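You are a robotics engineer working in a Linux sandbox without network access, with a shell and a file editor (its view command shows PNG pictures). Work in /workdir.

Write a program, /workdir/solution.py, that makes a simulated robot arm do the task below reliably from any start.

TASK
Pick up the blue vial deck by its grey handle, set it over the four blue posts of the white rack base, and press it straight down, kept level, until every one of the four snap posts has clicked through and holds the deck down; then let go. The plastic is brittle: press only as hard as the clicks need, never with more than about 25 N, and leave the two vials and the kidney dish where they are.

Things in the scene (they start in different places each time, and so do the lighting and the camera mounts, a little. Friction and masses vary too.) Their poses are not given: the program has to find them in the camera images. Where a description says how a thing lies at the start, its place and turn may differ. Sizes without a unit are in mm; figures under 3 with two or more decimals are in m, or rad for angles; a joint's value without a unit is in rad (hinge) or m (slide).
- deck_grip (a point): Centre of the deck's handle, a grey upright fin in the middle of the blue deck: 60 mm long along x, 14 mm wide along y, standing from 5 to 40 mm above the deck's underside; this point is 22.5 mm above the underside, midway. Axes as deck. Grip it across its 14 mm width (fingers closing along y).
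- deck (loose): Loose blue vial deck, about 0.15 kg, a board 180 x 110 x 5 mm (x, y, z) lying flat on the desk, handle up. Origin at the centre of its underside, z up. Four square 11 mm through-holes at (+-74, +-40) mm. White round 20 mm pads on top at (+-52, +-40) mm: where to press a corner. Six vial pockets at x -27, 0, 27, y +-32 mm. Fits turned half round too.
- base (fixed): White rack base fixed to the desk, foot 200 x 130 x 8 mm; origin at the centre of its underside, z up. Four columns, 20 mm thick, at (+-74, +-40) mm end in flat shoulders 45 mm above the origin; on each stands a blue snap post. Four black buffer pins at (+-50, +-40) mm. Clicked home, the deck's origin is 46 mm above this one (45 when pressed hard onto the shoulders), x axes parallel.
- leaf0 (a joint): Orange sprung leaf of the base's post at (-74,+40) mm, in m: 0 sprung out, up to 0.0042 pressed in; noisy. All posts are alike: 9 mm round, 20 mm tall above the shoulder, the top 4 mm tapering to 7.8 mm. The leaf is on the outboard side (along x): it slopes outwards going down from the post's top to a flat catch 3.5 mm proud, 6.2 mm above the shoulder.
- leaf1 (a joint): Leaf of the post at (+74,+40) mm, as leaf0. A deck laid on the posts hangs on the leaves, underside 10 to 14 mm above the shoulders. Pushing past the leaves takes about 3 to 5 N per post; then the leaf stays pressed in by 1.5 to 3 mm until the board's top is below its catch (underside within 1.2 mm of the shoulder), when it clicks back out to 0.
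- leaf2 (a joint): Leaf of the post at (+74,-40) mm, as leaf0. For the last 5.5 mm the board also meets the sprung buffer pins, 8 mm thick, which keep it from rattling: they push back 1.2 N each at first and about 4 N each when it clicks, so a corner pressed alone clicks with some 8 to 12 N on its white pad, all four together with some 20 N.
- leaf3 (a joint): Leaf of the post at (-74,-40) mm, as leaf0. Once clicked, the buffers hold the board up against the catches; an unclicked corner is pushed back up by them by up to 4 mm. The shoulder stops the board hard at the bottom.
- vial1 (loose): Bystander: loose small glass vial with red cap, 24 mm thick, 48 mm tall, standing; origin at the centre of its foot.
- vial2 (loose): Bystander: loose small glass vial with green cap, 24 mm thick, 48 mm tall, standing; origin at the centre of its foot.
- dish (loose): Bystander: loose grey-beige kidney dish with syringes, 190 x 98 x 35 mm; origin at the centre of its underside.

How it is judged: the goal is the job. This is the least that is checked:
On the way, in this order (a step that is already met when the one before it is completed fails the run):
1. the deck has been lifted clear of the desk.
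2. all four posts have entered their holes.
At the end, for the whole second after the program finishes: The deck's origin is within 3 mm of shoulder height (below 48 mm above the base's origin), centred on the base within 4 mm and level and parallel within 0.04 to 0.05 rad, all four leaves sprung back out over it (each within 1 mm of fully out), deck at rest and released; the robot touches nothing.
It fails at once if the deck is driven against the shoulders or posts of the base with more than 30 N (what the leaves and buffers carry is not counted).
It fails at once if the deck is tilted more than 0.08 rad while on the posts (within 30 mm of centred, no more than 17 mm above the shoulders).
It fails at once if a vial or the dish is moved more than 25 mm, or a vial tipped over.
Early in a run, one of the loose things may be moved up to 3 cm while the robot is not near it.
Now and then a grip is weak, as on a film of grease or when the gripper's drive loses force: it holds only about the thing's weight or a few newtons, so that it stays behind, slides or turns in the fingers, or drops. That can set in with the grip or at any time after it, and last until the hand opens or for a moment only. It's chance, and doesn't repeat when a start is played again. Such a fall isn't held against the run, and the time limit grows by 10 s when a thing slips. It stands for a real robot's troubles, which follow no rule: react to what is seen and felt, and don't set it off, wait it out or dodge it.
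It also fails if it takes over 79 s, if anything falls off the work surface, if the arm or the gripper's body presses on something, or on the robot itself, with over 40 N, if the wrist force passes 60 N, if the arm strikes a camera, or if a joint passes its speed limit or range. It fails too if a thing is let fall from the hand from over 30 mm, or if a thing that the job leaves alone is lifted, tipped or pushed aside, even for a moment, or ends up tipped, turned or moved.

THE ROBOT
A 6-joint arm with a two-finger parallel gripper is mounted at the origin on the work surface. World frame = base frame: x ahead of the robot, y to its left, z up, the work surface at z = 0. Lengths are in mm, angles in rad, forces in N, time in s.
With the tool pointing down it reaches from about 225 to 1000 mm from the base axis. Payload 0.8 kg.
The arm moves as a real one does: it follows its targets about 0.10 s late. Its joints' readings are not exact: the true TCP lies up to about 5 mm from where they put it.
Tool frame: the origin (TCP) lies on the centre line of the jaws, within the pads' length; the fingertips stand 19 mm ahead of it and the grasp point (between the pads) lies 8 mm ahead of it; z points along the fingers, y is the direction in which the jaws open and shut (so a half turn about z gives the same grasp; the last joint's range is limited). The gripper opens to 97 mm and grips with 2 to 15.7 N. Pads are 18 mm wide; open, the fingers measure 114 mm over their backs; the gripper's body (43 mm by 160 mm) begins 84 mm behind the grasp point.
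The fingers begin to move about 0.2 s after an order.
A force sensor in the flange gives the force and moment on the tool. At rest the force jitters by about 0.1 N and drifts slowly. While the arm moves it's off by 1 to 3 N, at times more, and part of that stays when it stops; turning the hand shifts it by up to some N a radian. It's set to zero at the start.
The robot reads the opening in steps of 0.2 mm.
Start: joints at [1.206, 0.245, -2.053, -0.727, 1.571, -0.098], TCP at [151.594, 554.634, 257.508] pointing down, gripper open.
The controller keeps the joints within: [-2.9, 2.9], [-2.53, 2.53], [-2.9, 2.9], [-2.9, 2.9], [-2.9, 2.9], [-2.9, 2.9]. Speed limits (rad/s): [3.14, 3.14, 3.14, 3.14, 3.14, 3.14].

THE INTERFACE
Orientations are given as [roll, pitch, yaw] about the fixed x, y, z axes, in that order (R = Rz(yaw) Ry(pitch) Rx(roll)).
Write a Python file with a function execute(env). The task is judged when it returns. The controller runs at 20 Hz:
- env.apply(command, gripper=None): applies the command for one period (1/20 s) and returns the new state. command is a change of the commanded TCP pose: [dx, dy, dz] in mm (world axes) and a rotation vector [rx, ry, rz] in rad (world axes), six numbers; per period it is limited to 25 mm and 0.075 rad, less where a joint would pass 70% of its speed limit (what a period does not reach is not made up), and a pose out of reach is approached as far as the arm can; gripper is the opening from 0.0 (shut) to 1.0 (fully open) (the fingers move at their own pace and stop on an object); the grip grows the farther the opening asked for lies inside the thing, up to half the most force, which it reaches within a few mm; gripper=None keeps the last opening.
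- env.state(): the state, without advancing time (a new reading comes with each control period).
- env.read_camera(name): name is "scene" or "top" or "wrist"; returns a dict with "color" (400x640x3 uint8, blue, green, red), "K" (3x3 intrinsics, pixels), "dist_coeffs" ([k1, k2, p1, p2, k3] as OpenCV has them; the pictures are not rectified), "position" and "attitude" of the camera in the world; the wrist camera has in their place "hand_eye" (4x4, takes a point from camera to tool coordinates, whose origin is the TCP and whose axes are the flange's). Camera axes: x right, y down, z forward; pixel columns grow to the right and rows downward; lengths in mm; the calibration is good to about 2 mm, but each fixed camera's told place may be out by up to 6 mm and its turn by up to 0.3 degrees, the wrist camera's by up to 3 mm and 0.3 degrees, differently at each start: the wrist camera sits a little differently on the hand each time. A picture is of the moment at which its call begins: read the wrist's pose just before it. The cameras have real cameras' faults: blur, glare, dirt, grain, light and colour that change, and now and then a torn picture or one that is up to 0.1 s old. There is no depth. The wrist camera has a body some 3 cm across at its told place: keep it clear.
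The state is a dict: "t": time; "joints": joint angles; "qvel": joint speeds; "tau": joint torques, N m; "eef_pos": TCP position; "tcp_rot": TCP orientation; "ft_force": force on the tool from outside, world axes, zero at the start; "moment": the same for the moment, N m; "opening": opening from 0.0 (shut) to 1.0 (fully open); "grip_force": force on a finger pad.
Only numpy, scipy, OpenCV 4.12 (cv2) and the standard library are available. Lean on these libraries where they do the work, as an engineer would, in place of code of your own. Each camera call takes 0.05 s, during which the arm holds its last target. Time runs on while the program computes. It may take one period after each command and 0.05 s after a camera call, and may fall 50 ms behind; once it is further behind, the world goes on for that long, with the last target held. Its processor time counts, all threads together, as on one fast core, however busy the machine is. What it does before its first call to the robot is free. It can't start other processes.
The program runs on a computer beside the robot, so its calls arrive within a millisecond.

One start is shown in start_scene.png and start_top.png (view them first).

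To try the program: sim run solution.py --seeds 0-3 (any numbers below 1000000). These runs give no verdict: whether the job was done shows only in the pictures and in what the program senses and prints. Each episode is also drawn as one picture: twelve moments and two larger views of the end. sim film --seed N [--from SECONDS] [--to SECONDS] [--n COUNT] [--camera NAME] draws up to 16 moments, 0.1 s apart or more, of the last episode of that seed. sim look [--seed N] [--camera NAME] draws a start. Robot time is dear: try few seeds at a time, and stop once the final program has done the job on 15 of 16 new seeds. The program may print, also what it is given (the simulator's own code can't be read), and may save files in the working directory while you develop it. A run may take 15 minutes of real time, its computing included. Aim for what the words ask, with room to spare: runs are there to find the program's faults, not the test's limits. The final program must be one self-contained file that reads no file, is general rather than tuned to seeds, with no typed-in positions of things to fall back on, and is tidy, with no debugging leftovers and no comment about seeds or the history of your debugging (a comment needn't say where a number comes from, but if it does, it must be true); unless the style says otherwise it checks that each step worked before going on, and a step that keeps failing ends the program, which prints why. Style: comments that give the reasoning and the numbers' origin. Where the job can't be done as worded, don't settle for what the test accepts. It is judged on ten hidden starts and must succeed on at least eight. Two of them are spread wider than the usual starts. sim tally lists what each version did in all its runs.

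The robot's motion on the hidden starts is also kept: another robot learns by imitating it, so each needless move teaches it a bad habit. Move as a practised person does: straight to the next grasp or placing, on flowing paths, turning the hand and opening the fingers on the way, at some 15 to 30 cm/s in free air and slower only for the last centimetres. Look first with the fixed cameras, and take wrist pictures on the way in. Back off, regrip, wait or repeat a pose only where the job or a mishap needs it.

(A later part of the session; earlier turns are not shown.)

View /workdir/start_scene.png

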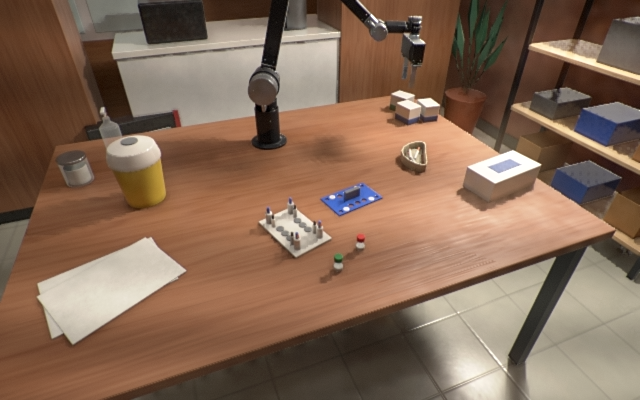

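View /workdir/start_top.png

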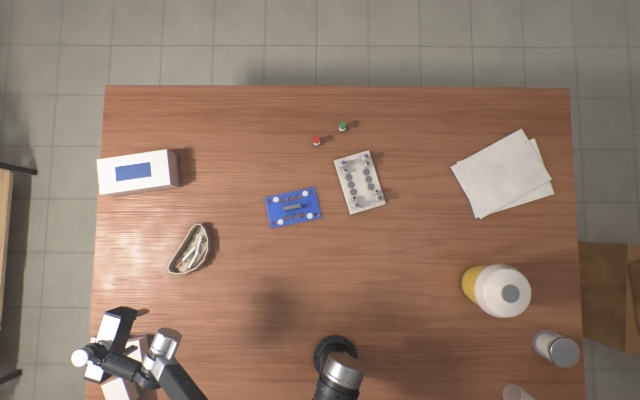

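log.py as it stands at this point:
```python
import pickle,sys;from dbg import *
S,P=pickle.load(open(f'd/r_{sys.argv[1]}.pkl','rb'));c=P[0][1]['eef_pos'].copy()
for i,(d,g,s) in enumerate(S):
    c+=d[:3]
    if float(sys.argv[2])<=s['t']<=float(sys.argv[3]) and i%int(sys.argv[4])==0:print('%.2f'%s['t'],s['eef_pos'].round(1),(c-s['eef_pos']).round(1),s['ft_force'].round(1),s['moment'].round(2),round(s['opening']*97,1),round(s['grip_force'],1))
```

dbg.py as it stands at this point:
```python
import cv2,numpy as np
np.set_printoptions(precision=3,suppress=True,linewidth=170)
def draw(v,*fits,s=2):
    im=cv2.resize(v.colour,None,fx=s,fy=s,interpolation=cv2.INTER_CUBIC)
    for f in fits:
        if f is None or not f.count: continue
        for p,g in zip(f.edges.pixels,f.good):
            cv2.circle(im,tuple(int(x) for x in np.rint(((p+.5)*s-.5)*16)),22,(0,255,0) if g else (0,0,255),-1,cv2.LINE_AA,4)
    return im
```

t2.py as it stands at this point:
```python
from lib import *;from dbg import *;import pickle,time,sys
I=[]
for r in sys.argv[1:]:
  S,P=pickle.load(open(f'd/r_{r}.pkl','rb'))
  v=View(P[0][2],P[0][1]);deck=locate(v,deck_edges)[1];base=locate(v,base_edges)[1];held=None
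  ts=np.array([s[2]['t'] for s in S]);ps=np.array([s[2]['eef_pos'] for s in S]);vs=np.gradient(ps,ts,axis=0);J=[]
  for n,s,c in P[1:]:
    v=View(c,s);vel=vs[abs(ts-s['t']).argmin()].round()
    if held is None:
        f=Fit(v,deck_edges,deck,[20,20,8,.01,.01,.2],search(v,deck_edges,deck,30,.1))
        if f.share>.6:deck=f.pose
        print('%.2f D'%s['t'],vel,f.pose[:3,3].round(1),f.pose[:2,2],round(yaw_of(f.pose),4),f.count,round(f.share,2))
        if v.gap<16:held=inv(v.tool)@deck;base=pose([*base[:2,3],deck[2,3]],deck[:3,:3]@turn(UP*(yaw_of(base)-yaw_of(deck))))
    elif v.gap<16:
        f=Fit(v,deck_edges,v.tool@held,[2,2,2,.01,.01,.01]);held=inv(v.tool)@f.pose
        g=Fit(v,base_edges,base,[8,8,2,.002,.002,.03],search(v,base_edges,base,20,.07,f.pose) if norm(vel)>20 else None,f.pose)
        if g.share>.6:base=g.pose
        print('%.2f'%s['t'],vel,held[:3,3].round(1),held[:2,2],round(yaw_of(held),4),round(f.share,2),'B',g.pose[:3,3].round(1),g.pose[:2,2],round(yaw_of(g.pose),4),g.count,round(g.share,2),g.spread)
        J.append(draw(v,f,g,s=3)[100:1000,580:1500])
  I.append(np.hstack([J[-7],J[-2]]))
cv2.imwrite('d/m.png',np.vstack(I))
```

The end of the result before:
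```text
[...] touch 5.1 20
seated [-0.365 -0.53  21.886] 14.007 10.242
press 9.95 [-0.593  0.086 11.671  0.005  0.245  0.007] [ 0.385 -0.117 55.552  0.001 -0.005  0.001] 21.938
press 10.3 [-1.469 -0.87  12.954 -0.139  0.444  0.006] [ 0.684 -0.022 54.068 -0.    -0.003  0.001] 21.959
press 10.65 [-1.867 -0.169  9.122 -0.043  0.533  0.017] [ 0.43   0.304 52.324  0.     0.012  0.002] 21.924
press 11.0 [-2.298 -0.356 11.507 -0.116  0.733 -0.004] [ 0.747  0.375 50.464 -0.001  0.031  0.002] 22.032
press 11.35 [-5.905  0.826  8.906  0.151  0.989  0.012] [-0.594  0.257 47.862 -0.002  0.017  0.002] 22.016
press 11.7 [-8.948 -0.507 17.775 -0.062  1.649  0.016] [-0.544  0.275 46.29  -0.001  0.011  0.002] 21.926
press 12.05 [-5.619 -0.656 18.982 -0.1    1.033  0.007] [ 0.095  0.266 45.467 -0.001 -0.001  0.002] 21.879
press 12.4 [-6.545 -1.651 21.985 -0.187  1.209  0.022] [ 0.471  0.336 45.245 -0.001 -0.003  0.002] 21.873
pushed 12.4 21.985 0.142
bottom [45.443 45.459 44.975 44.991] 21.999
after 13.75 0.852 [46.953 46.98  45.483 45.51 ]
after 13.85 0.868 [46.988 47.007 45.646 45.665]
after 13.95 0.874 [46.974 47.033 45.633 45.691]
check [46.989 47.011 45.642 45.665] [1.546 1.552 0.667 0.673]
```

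```bash
cd /workdir; python3 log.py 26787 4.3 5.2 1; grep -E '^(carry|low)' d/r_15521.txt | cut -c1-150; for r in 40869 18069; do grep -E '^low' d/r_$r.txt | sed 's/\].*\[/ | /' | awk '{print $3,$(NF-1),$NF}' | tr '\n' ';';echo; done; cat > kin.py <<'E'
import pickle,sys;from dbg import *
S=[x for r in (15521,26787,40869,18069) for x in pickle.load(open(f'd/r_{r}.pkl','rb'))[0]]
q=np.array([s[2]['joints'] for s in S]);p=np.array([s[2]['eef_pos'] for s in S])
r=p[:,0]*np.cos(q[:,0])+p[:,1]*np.sin(q[:,0])
for sg in (1,-1):
  B=lambda q:np.c_[np.sin(q[:,1]),np.cos(q[:,1]),np.sin(q[:,1]+sg*q[:,2]),np.cos(q[:,1]+sg*q[:,2]),q[:,0]*0+1]
  C,res=np.linalg.lstsq(B(q),np.c_[r,p[:,2]],rcond=None)[:2];print(sg,C.T,np.sqrt(res/len(q)))
S,P=pickle.load(open('d/r_26787.pkl','rb'));c=np.array([151.594,554.634,257.508]);c=P[0][1]['eef_pos'].copy();q0=None
for i,(d,g,s) in enumerate(S):
  c+=d[:3]
  if 10.4<s['t']<15.6 and (s['t']<12.3 or i%3==0):
    q=s['joints'];J=np.stack([((B((q+1e-4*np.eye(6)[k])[None])-B(q[None]))@C)[0]/1e-4 for k in (1,2)],1)
    e=c-s['eef_pos'];e=np.array([e[0]*np.cos(q[0])+e[1]*np.sin(q[0]),e[2]]);q0=q if q0 is None else q0
    print('%.2f'%s['t'],'q',((q-q0)[1:4]*1e3).round(1),'err',(np.linalg.solve(J,e)*1e3).round(1),e.round(1),'tau',s['tau'][1:4].round(1))
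print(J)
E
python3 kin.py
python3 - <<'E'
import pickle,cv2,numpy as np
I=[]
for r in (15521,26787,40869,18069):
  S,P=pickle.load(open(f'/workdir/d/r_{r}.pkl','rb'));I.append(np.vstack([P[-2][2]['color'][40:170,200:480],P[-1][2]['color'][40:170,200:480]]))
cv2.imwrite('/workdir/d/z.png',cv2.resize(np.vstack([np.hstack(I[:2]),np.hstack(I[2:])]),None,fx=3,fy=3,interpolation=cv2.INTER_CUBIC))
E
```

View /workdir/d/z.png

```text
4.31 [593.9 229.8  27.6] [ 0.1 -0.8  0.6] [-4.7 -2.3  4.8] [-0.12  0.2  -0.03] 15.0 2.1
4.36 [593.9 229.8  27.6] [ 0.1 -0.8  0.5] [-4.6 -2.5  4.9] [-0.16  0.2  -0.03] 15.0 2.1
4.41 [593.9 229.8  27.6] [ 0.1 -0.8  0.5] [-4.5 -2.6  5.1] [-0.18  0.18 -0.03] 15.0 2.1
4.46 [593.9 229.9  27.6] [ 0.1 -0.9  0.5] [-3.5 -2.4  5.3] [-0.09 -0.12 -0.04] 14.0 8.7
4.51 [593.9 229.9  27.6] [ 0.1 -0.9  0.5] [-2.8 -2.   5.5] [-0.05 -0.21 -0.05] 14.0 8.8
4.61 [593.9 229.9  27.6] [ 0.1 -0.9  2.4] [-1.8 -1.9  6.8] [ 0.08 -0.37 -0.05] 14.0 10.5
4.66 [593.6 229.9  27.6] [ 0.4 -0.9  6.2] [-1.3 -1.   5.1] [ 0.18 -0.45 -0.05] 14.0 10.2
4.71 [592.4 229.7  28.1] [ 1.6 -0.6 15.5] [-2.7 -1.8 -0.5] [ 0.14 -0.11 -0.06] 14.0 7.9
4.81 [592.2 229.6  37.9] [ 1.7 -0.5 18.5] [-2.4 -0.2 -2.6] [ 0.03 -0.06 -0.04] 14.0 7.8
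4.86 [592.2 229.7  45.1] [ 1.7 -0.5 19.8] [-2.6 -1.6 -3.5] [ 0.01 -0.03 -0.04] 14.0 7.9
4.91 [592.5 229.7  54.5] [ 1.4 -0.5 23.2] [-3.7 -2.  -2.9] [ 0.03 -0.05 -0.04] 14.0 7.8
5.01 [593.2 229.9  74.2] [ 0.6 -0.7 16.2] [-3.1 -2.  -1.1] [ 0.02 -0.06 -0.04] 4.2 0.0
5.06 [592.3 229.7  81.3] [ 1.5 -0.6 15.8] [-4.1 -1.8 -1.4] [ 0.02 -0.02 -0.04] 1.5 0.0
5.11 [591.5 229.4  88.9] [ 2.2 -0.5 13.8] [-3.  -2.6 -1.2] [ 0.01 -0.03 -0.04] 0.6 0.0
5.16 [590.9 229.3  95.8] [ 2.8 -0.3 11.8] [-3.8 -1.9  0.3] [ 0.02 -0.03 -0.04] 0.6 0.0
carry 7.767 179.5 111 0.677 [597.216 198.017   3.944] [-0.013  0.006] 0.37 0.103 0.004 7.98
carry 7.967 120.9 94 0.764 [598.419 197.868   4.885] [-0.011  0.004] 0.379 0.134 0.005 7.98
carry 8.167 69.1 74 0.667 [599.54  198.14    4.846] [-0.009  0.007] 0.377 0.115 0.004 7.979
carry 8.367 26.7 81 0.964 [599.836 198.099   4.052] [-0.009  0.002] 0.373 0.084 0.005 7.979
carry 8.567 3.6 40 0.784 [600.592 201.886   2.312] [-0.007  0.008] 0.363 0.076 0.005 7.977
carry 8.767 2.1 51 0.927 [599.433 197.874   4.205] [-0.009  0.006] 0.364 0.065 0.006 7.974
carry 8.967 0.5 45 0.957 [599.325 197.925   4.133] [-0.008  0.006] 0.363 0.115 0.008 7.974
carry 9.167 0.8 43 0.956 [599.249 197.921   4.422] [-0.008  0.006] 0.364 0.13 0.009 7.973
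carry 9.367 0.4 44 0.957 [599.246 197.9     4.537] [-0.008  0.006] 0.364 0.134 0.009 7.974
carry 9.567 0.3 52 0.867 [598.583 197.245   3.832] [-0.008  0.006] 0.363 0.054 0.006 7.972
carry 9.767 0.2 54 0.915 [599.26  197.905   4.785] [-0.008  0.006] 0.363 0.079 0.007 7.973
carry 9.967 0.2 51 0.864 [599.218 197.953   5.032] [-0.008  0.006] 0.363 0.072 0.007 7.973
carry 10.167 0.3 54 0.915 [599.252 197.952   5.137] [-0.008  0.006] 0.363 0.077 0.007 7.974
carry 10.367 0.2 53 0.914 [599.247 197.954   5.039] [-0.008  0.006] 0.363 0.07 0.007 7.973
carry 10.567 0.2 53 0.898 [599.258 197.903   4.895] [-0.008  0.006] 0.363 0.08 0.006 7.973
carry 10.767 0.2 55 0.932 [599.277 197.892   4.785] [-0.008  0.006] 0.363 0.075 0.007 7.974
carry 10.967 0.2 48 0.828 [599.346 197.954   4.756] [-0.01   0.006] 0.363 0.101 0.008 7.974
low 11.017 [72.283 72.162 72.108 71.987] [ 0.126  0.013 -0.119 -0.005 -0.002  0.004] [ 0.436 -0.564]
low 11.067 [72.404 72.286 72.187 72.069] [-0.075 -0.036 -0.053  0.002 -0.005  0.004] [ 0.618 -0.077]
low 11.117 [72.412 72.292 72.194 72.074] [-0.111 -0.046 -0.214  0.007  0.006  0.003] [0.651 0.451]
low 11.217 [73.317 73.251 72.464 72.399] [ 0.017 -0.343 -0.251  0.007  0.012 -0.002] [1.546 0.842]
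low 11.267 [73.267 73.213 72.27  72.216] [-0.16  -0.617 -0.234  0.004  0.013 -0.006] [1.78  0.872]
low 11.317 [72.699 72.648 71.66  71.609] [-0.256 -0.251 -0.096 -0.002  0.011 -0.003] [1.9   0.862]
low 11.367 [71.861 71.813 70.788 70.74 ] [ 0.122  0.001  0.278 -0.002  0.002 -0.005] [2.026 0.848]
low 11.467 [69.997 69.915 68.901 68.819] [ 0.269 -0.237  0.059 -0.007  0.003 -0.004] [2.299 0.684]
low 11.517 [69.236 69.165 68.173 68.102] [ 0.197 -0.496 -0.058 -0.009  0.007  0.004] [2.309 0.651]
low 11.567 [68.709 68.651 67.608 67.55 ] [ 0.096 -0.52  -0.049 -0.006  0.005  0.003] [2.415 0.614]
low 11.617 [68.123 68.076 66.976 66.928] [-0.223 -0.301 -0.158  0.001 -0.006 -0.001] [2.523 0.584]
low 11.717 [65.76  65.699 64.95  64.889] [-0.469 -0.679 -0.138  0.003 -0.01  -0.003] [1.368 0.731]
low 11.767 [64.619 64.545 64.038 63.964] [-0.237 -0.539 -0.153  0.001  0.007 -0.   ] [0.652 0.824]
low 11.817 [63.854 63.777 63.367 63.29 ] [-0.083 -0.148 -0.031 -0.001  0.011  0.002] [0.249 0.875]
low 11.867 [63.162 63.085 62.708 62.631] [-0.3   -0.459  0.197 -0.005  0.003 -0.006] [0.075 0.894]
low 11.967 [61.445 61.593 61.191 61.339] [-0.23  -0.38   0.28  -0.008 -0.003 -0.008] [-0.122  0.907]
low 12.017 [60.77  60.919 60.591 60.74 ] [ 0.315 -0.524  0.141 -0.021 -0.011 -0.011] [-0.221  0.911]
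low 12.067 [60.311 60.463 60.131 60.283] [ 0.513 -0.904  0.233 -0.035 -0.025 -0.019] [-0.194  0.903]
low 12.117 [59.735 59.888 59.557 59.71 ] [ 0.308 -0.682  0.344 -0.041 -0.033 -0.02 ] [-0.157  0.899]
low 12.217 [58.219 58.356 58.061 58.198] [ 0.224 -0.387  0.095 -0.047 -0.028 -0.02 ] [-0.144  0.914]
low 12.267 [57.739 57.874 57.563 57.698] [ 0.271 -0.137  0.5   -0.003 -0.076 -0.028] [-0.082  0.917]
[73.185 0.877 0.178];[72.938 0.862 0.139];[72.282 0.773 0.182];[70.087 0.194 0.153];[69.286 -0. 0.108];[68.767 0.1 ];[68.441 0.233 0.148];[67.234 0.484 0.185];[66.73 0.523 0.193];[66.463 0.677 0.226];[66.145 0.859 0.265];[65.2 1.16 0.325];[64.762 1.199 0.338];[64.572 1.374 0.374];[64.192 0.39 ];[62.383 0.354 0.173];[61.439 -0.324 0.031];[60.809 -0.649 -0.035];[60.191 -0.691 -0.043];[58.967 -0.406 -0.079];[58.494 -0.31 -0.12];[58.139 -0.236 -0.114];
[71.116 -0.473 0.414];[70.884 -0.528 0.426];[70.022 -0.783 0.408];[67.646 -1.385 0.355];[67.027 -1.349 0.356];[66.585 -1.266 0.363];[66.005 0.37 ];[64.456 -1.194 0.514];[63.863 -1.209 0.539];[63.468 -1.148 0.567];[62.954 -1.077 0.587];[61.915 -0.554 0.654];[61.679 -0.085 0.705];[61.563 0.324 0.747];[61.265 0.556 0.779];[60.34 0.878 0.811];[59.879 0.854 0.813];[59.688 1.013 0.816];[59.417 1.201 0.818];[57.481 1.27 0.495];[57.149 1.352 0.367];[56.916 1.263 0.153];
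1 [[ -94.909  466.975  -38.458  379.68   203.866]
 [-507.929  213.069 -221.922  125.448  -25.473]] [3.334 5.064]
-1 [[492.399   9.534 412.56  -14.178 125.726]
 [  1.462 498.033   2.843 397.848  36.291]] [1.006 0.785]
10.49 q [0. 0. 0.] err [26.9  7.9] [  4.6 -10.8] tau [-10.4   9.5  -2.9]
10.54 q [11.8  2.7 -8.7] err [23.6  6.1] [ 3.6 -9.7] tau [-7.   9.8 -2.6]
10.59 q [ 23.5   4.9 -18.1] err [20.9  4.2] [ 2.7 -8.9] tau [-9.4  9.5 -2.6]
10.69 q [ 41.2   6.6 -31.3] err [8.1 2.7] [ 1.4 -3.3] tau [-14.4  10.   -2.7]
10.74 q [ 45.4   6.6 -35.2] err [5.5 2.4] [ 1.1 -2.1] tau [-11.6  10.   -2.6]
10.79 q [ 48.1   6.6 -37.9] err [4.2 2.1] [ 1.  -1.5] tau [-11.2  10.1  -2.6]
10.89 q [ 50.4   6.7 -40.4] err [2.2 1.8] [ 0.7 -0.7] tau [-10.5  10.4  -2.6]
10.94 q [ 50.5   6.9 -40.5] err [2.1 1.4] [ 0.6 -0.7] tau [-9.9 10.1 -2.5]
10.99 q [ 50.5   7.6 -40.5] err [2.4 0.2] [ 0.2 -1.1] tau [-9.8  9.6 -2.3]
11.09 q [ 50.5   8.3 -40.5] err [ 3.6 -1.7] [-0.4 -2. ] tau [-8.4  9.6 -2. ]
11.14 q [ 50.7   8.4 -40.5] err [ 4.6 -2.5] [-0.7 -2.7] tau [-7.5  9.4 -2.1]
11.19 q [ 51.6   8.4 -40.5] err [ 4.8 -2.6] [-0.7 -2.8] tau [-8.5  8.8 -2.5]
11.24 q [ 53.    8.3 -41.3] err [ 4.6 -2.9] [-0.8 -2.7] tau [-9.2  8.2 -2.7]
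11.34 q [ 55.5   8.3 -44.3] err [ 3.4 -3.7] [-1.2 -2.3] tau [-9.8  7.1 -2.6]
11.39 q [ 56.4   8.3 -45.7] err [ 3.8 -4.6] [-1.5 -2.7] tau [-9.1  6.4 -2.6]
11.44 q [ 57.4   8.3 -47.4] err [ 4.2 -5.7] [-1.9 -3. ] tau [-8.9  5.4 -2.6]
11.49 q [ 58.5   8.4 -49.2] err [ 4.2 -6.9] [-2.3 -3.3] tau [-9.2  4.4 -2.6]
11.59 q [ 60.6   8.3 -52.1] err [ 3.3 -8.2] [-2.8 -3.1] tau [-9.8  2.5 -2.6]
11.64 q [ 61.3   8.2 -53.6] err [ 3.9 -9.2] [-3.1 -3.6] tau [-9.   1.7 -2.5]
11.69 q [ 62.2   7.1 -55.4] err [ 4.5 -8.1] [-2.7 -3.6] tau [-8.6  2.2 -2.6]
11.74 q [ 63.4   5.7 -56.9] err [ 4.6 -6.1] [-2.  -3.3] tau [-8.9  2.5 -2.5]
11.84 q [ 65.9   3.5 -59.2] err [ 3.5 -2.5] [-0.8 -2.1] tau [-9.8  2.6 -2.6]
11.89 q [ 66.8   3.1 -60.2] err [ 4.2 -1.4] [-0.4 -2.2] tau [-8.8  2.6 -2.6]
11.94 q [ 68.1   3.1 -61.5] err [ 4.7 -0.8] [-0.1 -2.3] tau [-8.7  2.6 -2.5]
11.99 q [ 69.6   3.1 -62.6] err [ 4.8 -0.1] [ 0.1 -2.2] tau [-9.   2.9 -2.6]
12.09 q [ 72.6   3.1 -64.3] err [3.4 1.2] [ 0.5 -1.4] tau [-10.    3.3  -2.6]
12.14 q [ 73.6   3.1 -65.4] err [4.1 1.6] [ 0.7 -1.6] tau [-8.8  3.7 -2.4]
12.19 q [ 74.8   3.1 -66.6] err [4.5 2. ] [ 0.9 -1.8] tau [-8.6  4.2 -2.4]
12.24 q [ 76.3   3.1 -67.7] err [4.6 2.6] [ 1.1 -1.7] tau [-8.9  4.7 -2.4]
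12.44 q [ 80.3   3.1 -75.3] err [4.7 2.2] [ 0.9 -1.8] tau [-6.4  5.  -2.3]
12.59 q [ 83.6   3.2 -82.4] err [ 4.5 -1.3] [-0.3 -2.4] tau [-5.3  4.6 -1.8]
12.79 q [ 85.3   3.2 -86.6] err [ 4.8 -5.1] [-1.7 -3.1] tau [-4.7  2.9 -1.8]
12.94 q [ 86.6   3.  -89.9] err [ 5.2 -8.3] [-2.9 -3.9] tau [-3.9  1.5 -2.1]
13.14 q [ 87.9   2.  -94.2] err [ 6.1 -9. ] [-3.1 -4.4] tau [-4.2  1.1 -1.9]
13.29 q [ 91.5   2.1 -97.2] err [ 5.3 -8.9] [-3.1 -4. ] tau [-5.2 -0.3 -1.5]
13.49 q [ 93.7   1.3 -99.7] err [ 5.6 -8. ] [-2.8 -4. ] tau [-3.7  0.9 -1.8]
13.64 q [  95.5    0.4 -102.7] err [ 6.  -7.4] [-2.6 -4.1] tau [-3.   0.7 -1.6]
13.84 q [  97.2    0.4 -105.1] err [ 6.3 -7.9] [-2.8 -4.3] tau [-2.3  0.6 -1.5]
13.99 q [  98.8    0.4 -107.2] err [ 6.6 -8.3] [-2.9 -4.5] tau [-2.   0.5 -1.4]
14.19 q [ 101.4    0.  -109.3] err [ 5.8 -7.4] [-2.6 -4. ] tau [-2.7  0.7 -1.4]
14.34 q [ 102.8    0.  -111.2] err [ 6.4 -7.7] [-2.7 -4.3] tau [-2.3  0.6 -1.5]
14.54 q [ 104.5   -0.  -113.2] err [ 6.6 -8. ] [-2.8 -4.4] tau [-1.5  0.5 -1.5]
14.69 q [ 105.7    0.  -114.9] err [ 6.9 -8.3] [-3.  -4.6] tau [-1.2  0.4 -1.5]
14.89 q [ 107.2    0.1 -117.2] err [ 7.1 -8.9] [-3.2 -4.8] tau [-1.2  0.4 -1.2]
15.04 q [ 108.1    0.1 -119.4] err [ 7.6 -9.6] [-3.4 -5.2] tau [-0.   0.4 -0.9]
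15.39 q [ 108.7    0.1 -121.3] err [ 7.5 -6.5] [-2.3 -4.6] tau [ 1.2  0.8 -0.9]
15.54 q [ 108.9    0.  -123.5] err [ 4.2 -2.6] [-0.9 -2.4] tau [-3.   2.8 -1.4]
[[  14.859  369.708]
 [-469.547  167.229]]
```

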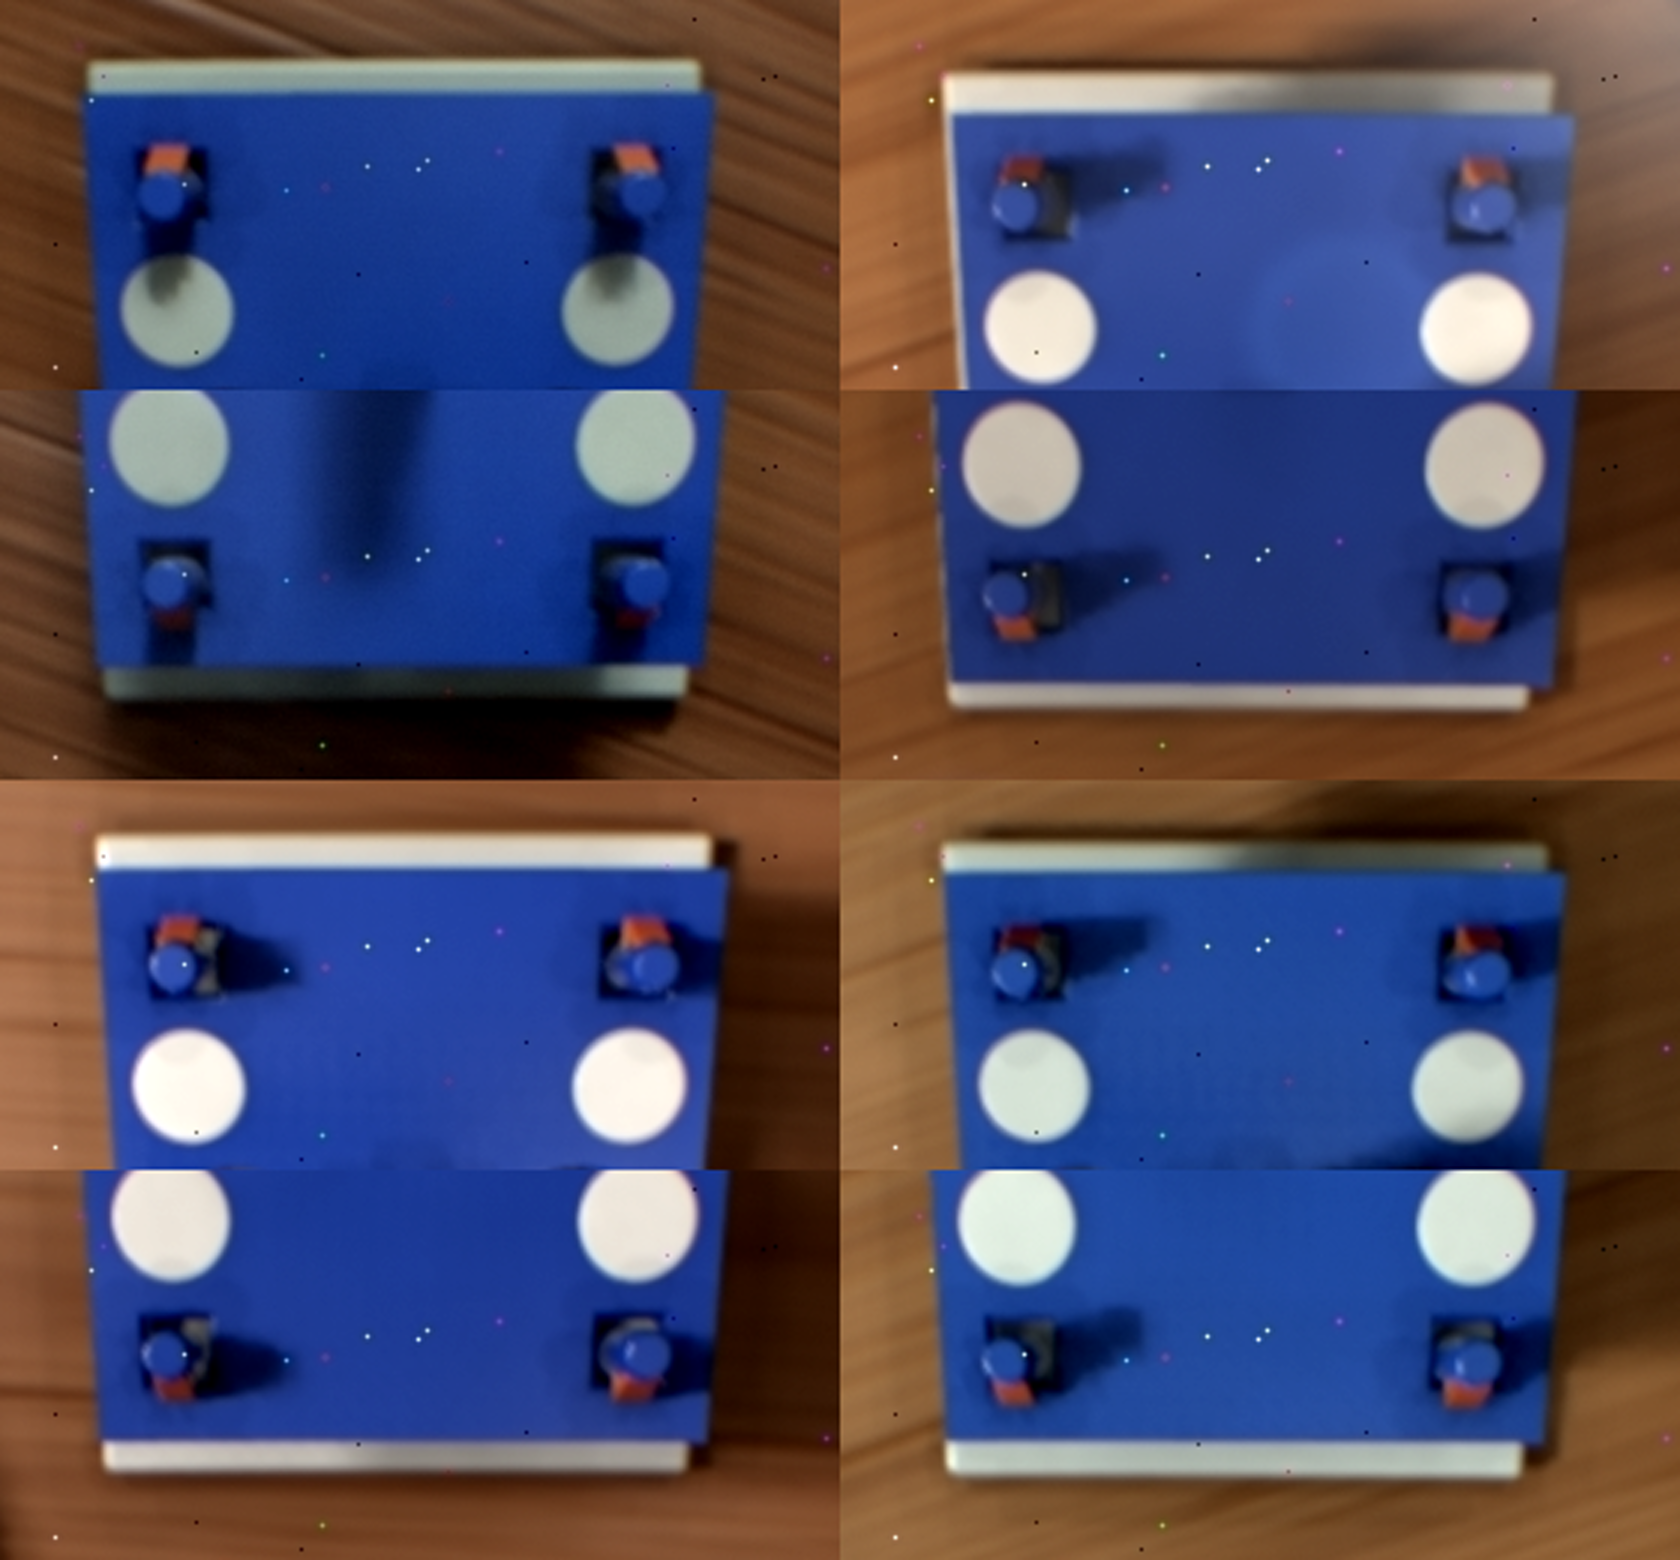

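```bash
cd /workdir; python3 - <<'E'
import pickle;from dbg import *
S=[x for r in (15521,26787,40869,18069) for x in pickle.load(open(f'd/r_{r}.pkl','rb'))[0]]
q=np.array([s[2]['joints'] for s in S]);p=np.array([s[2]['eef_pos'] for s in S])
r=p[:,0]*np.cos(q[:,0])+p[:,1]*np.sin(q[:,0]);t=-p[:,0]*np.sin(q[:,0])+p[:,1]*np.cos(q[:,0]);a=q[:,1]-q[:,2];w=a+q[:,3]
B=np.c_[np.sin(q[:,1]),np.cos(q[:,1]),np.sin(a),np.cos(a),w-w.mean(),q[:,4]-1.571,a*0+1]
C,res=np.linalg.lstsq(B,np.c_[r,t,p[:,2]],rcond=None)[:2];print(C.T,np.sqrt(res/len(q)))
E
```

```text
[[ 490.546   -0.01   408.93    -0.004 -190.985   -0.038  148.845]
 [   0.       0.       0.      -0.       0.     192.108   56.519]
 [   0.011  490.564    0.009  408.922 -148.997    0.45    54.365]] [0.003 0.    0.005]
```

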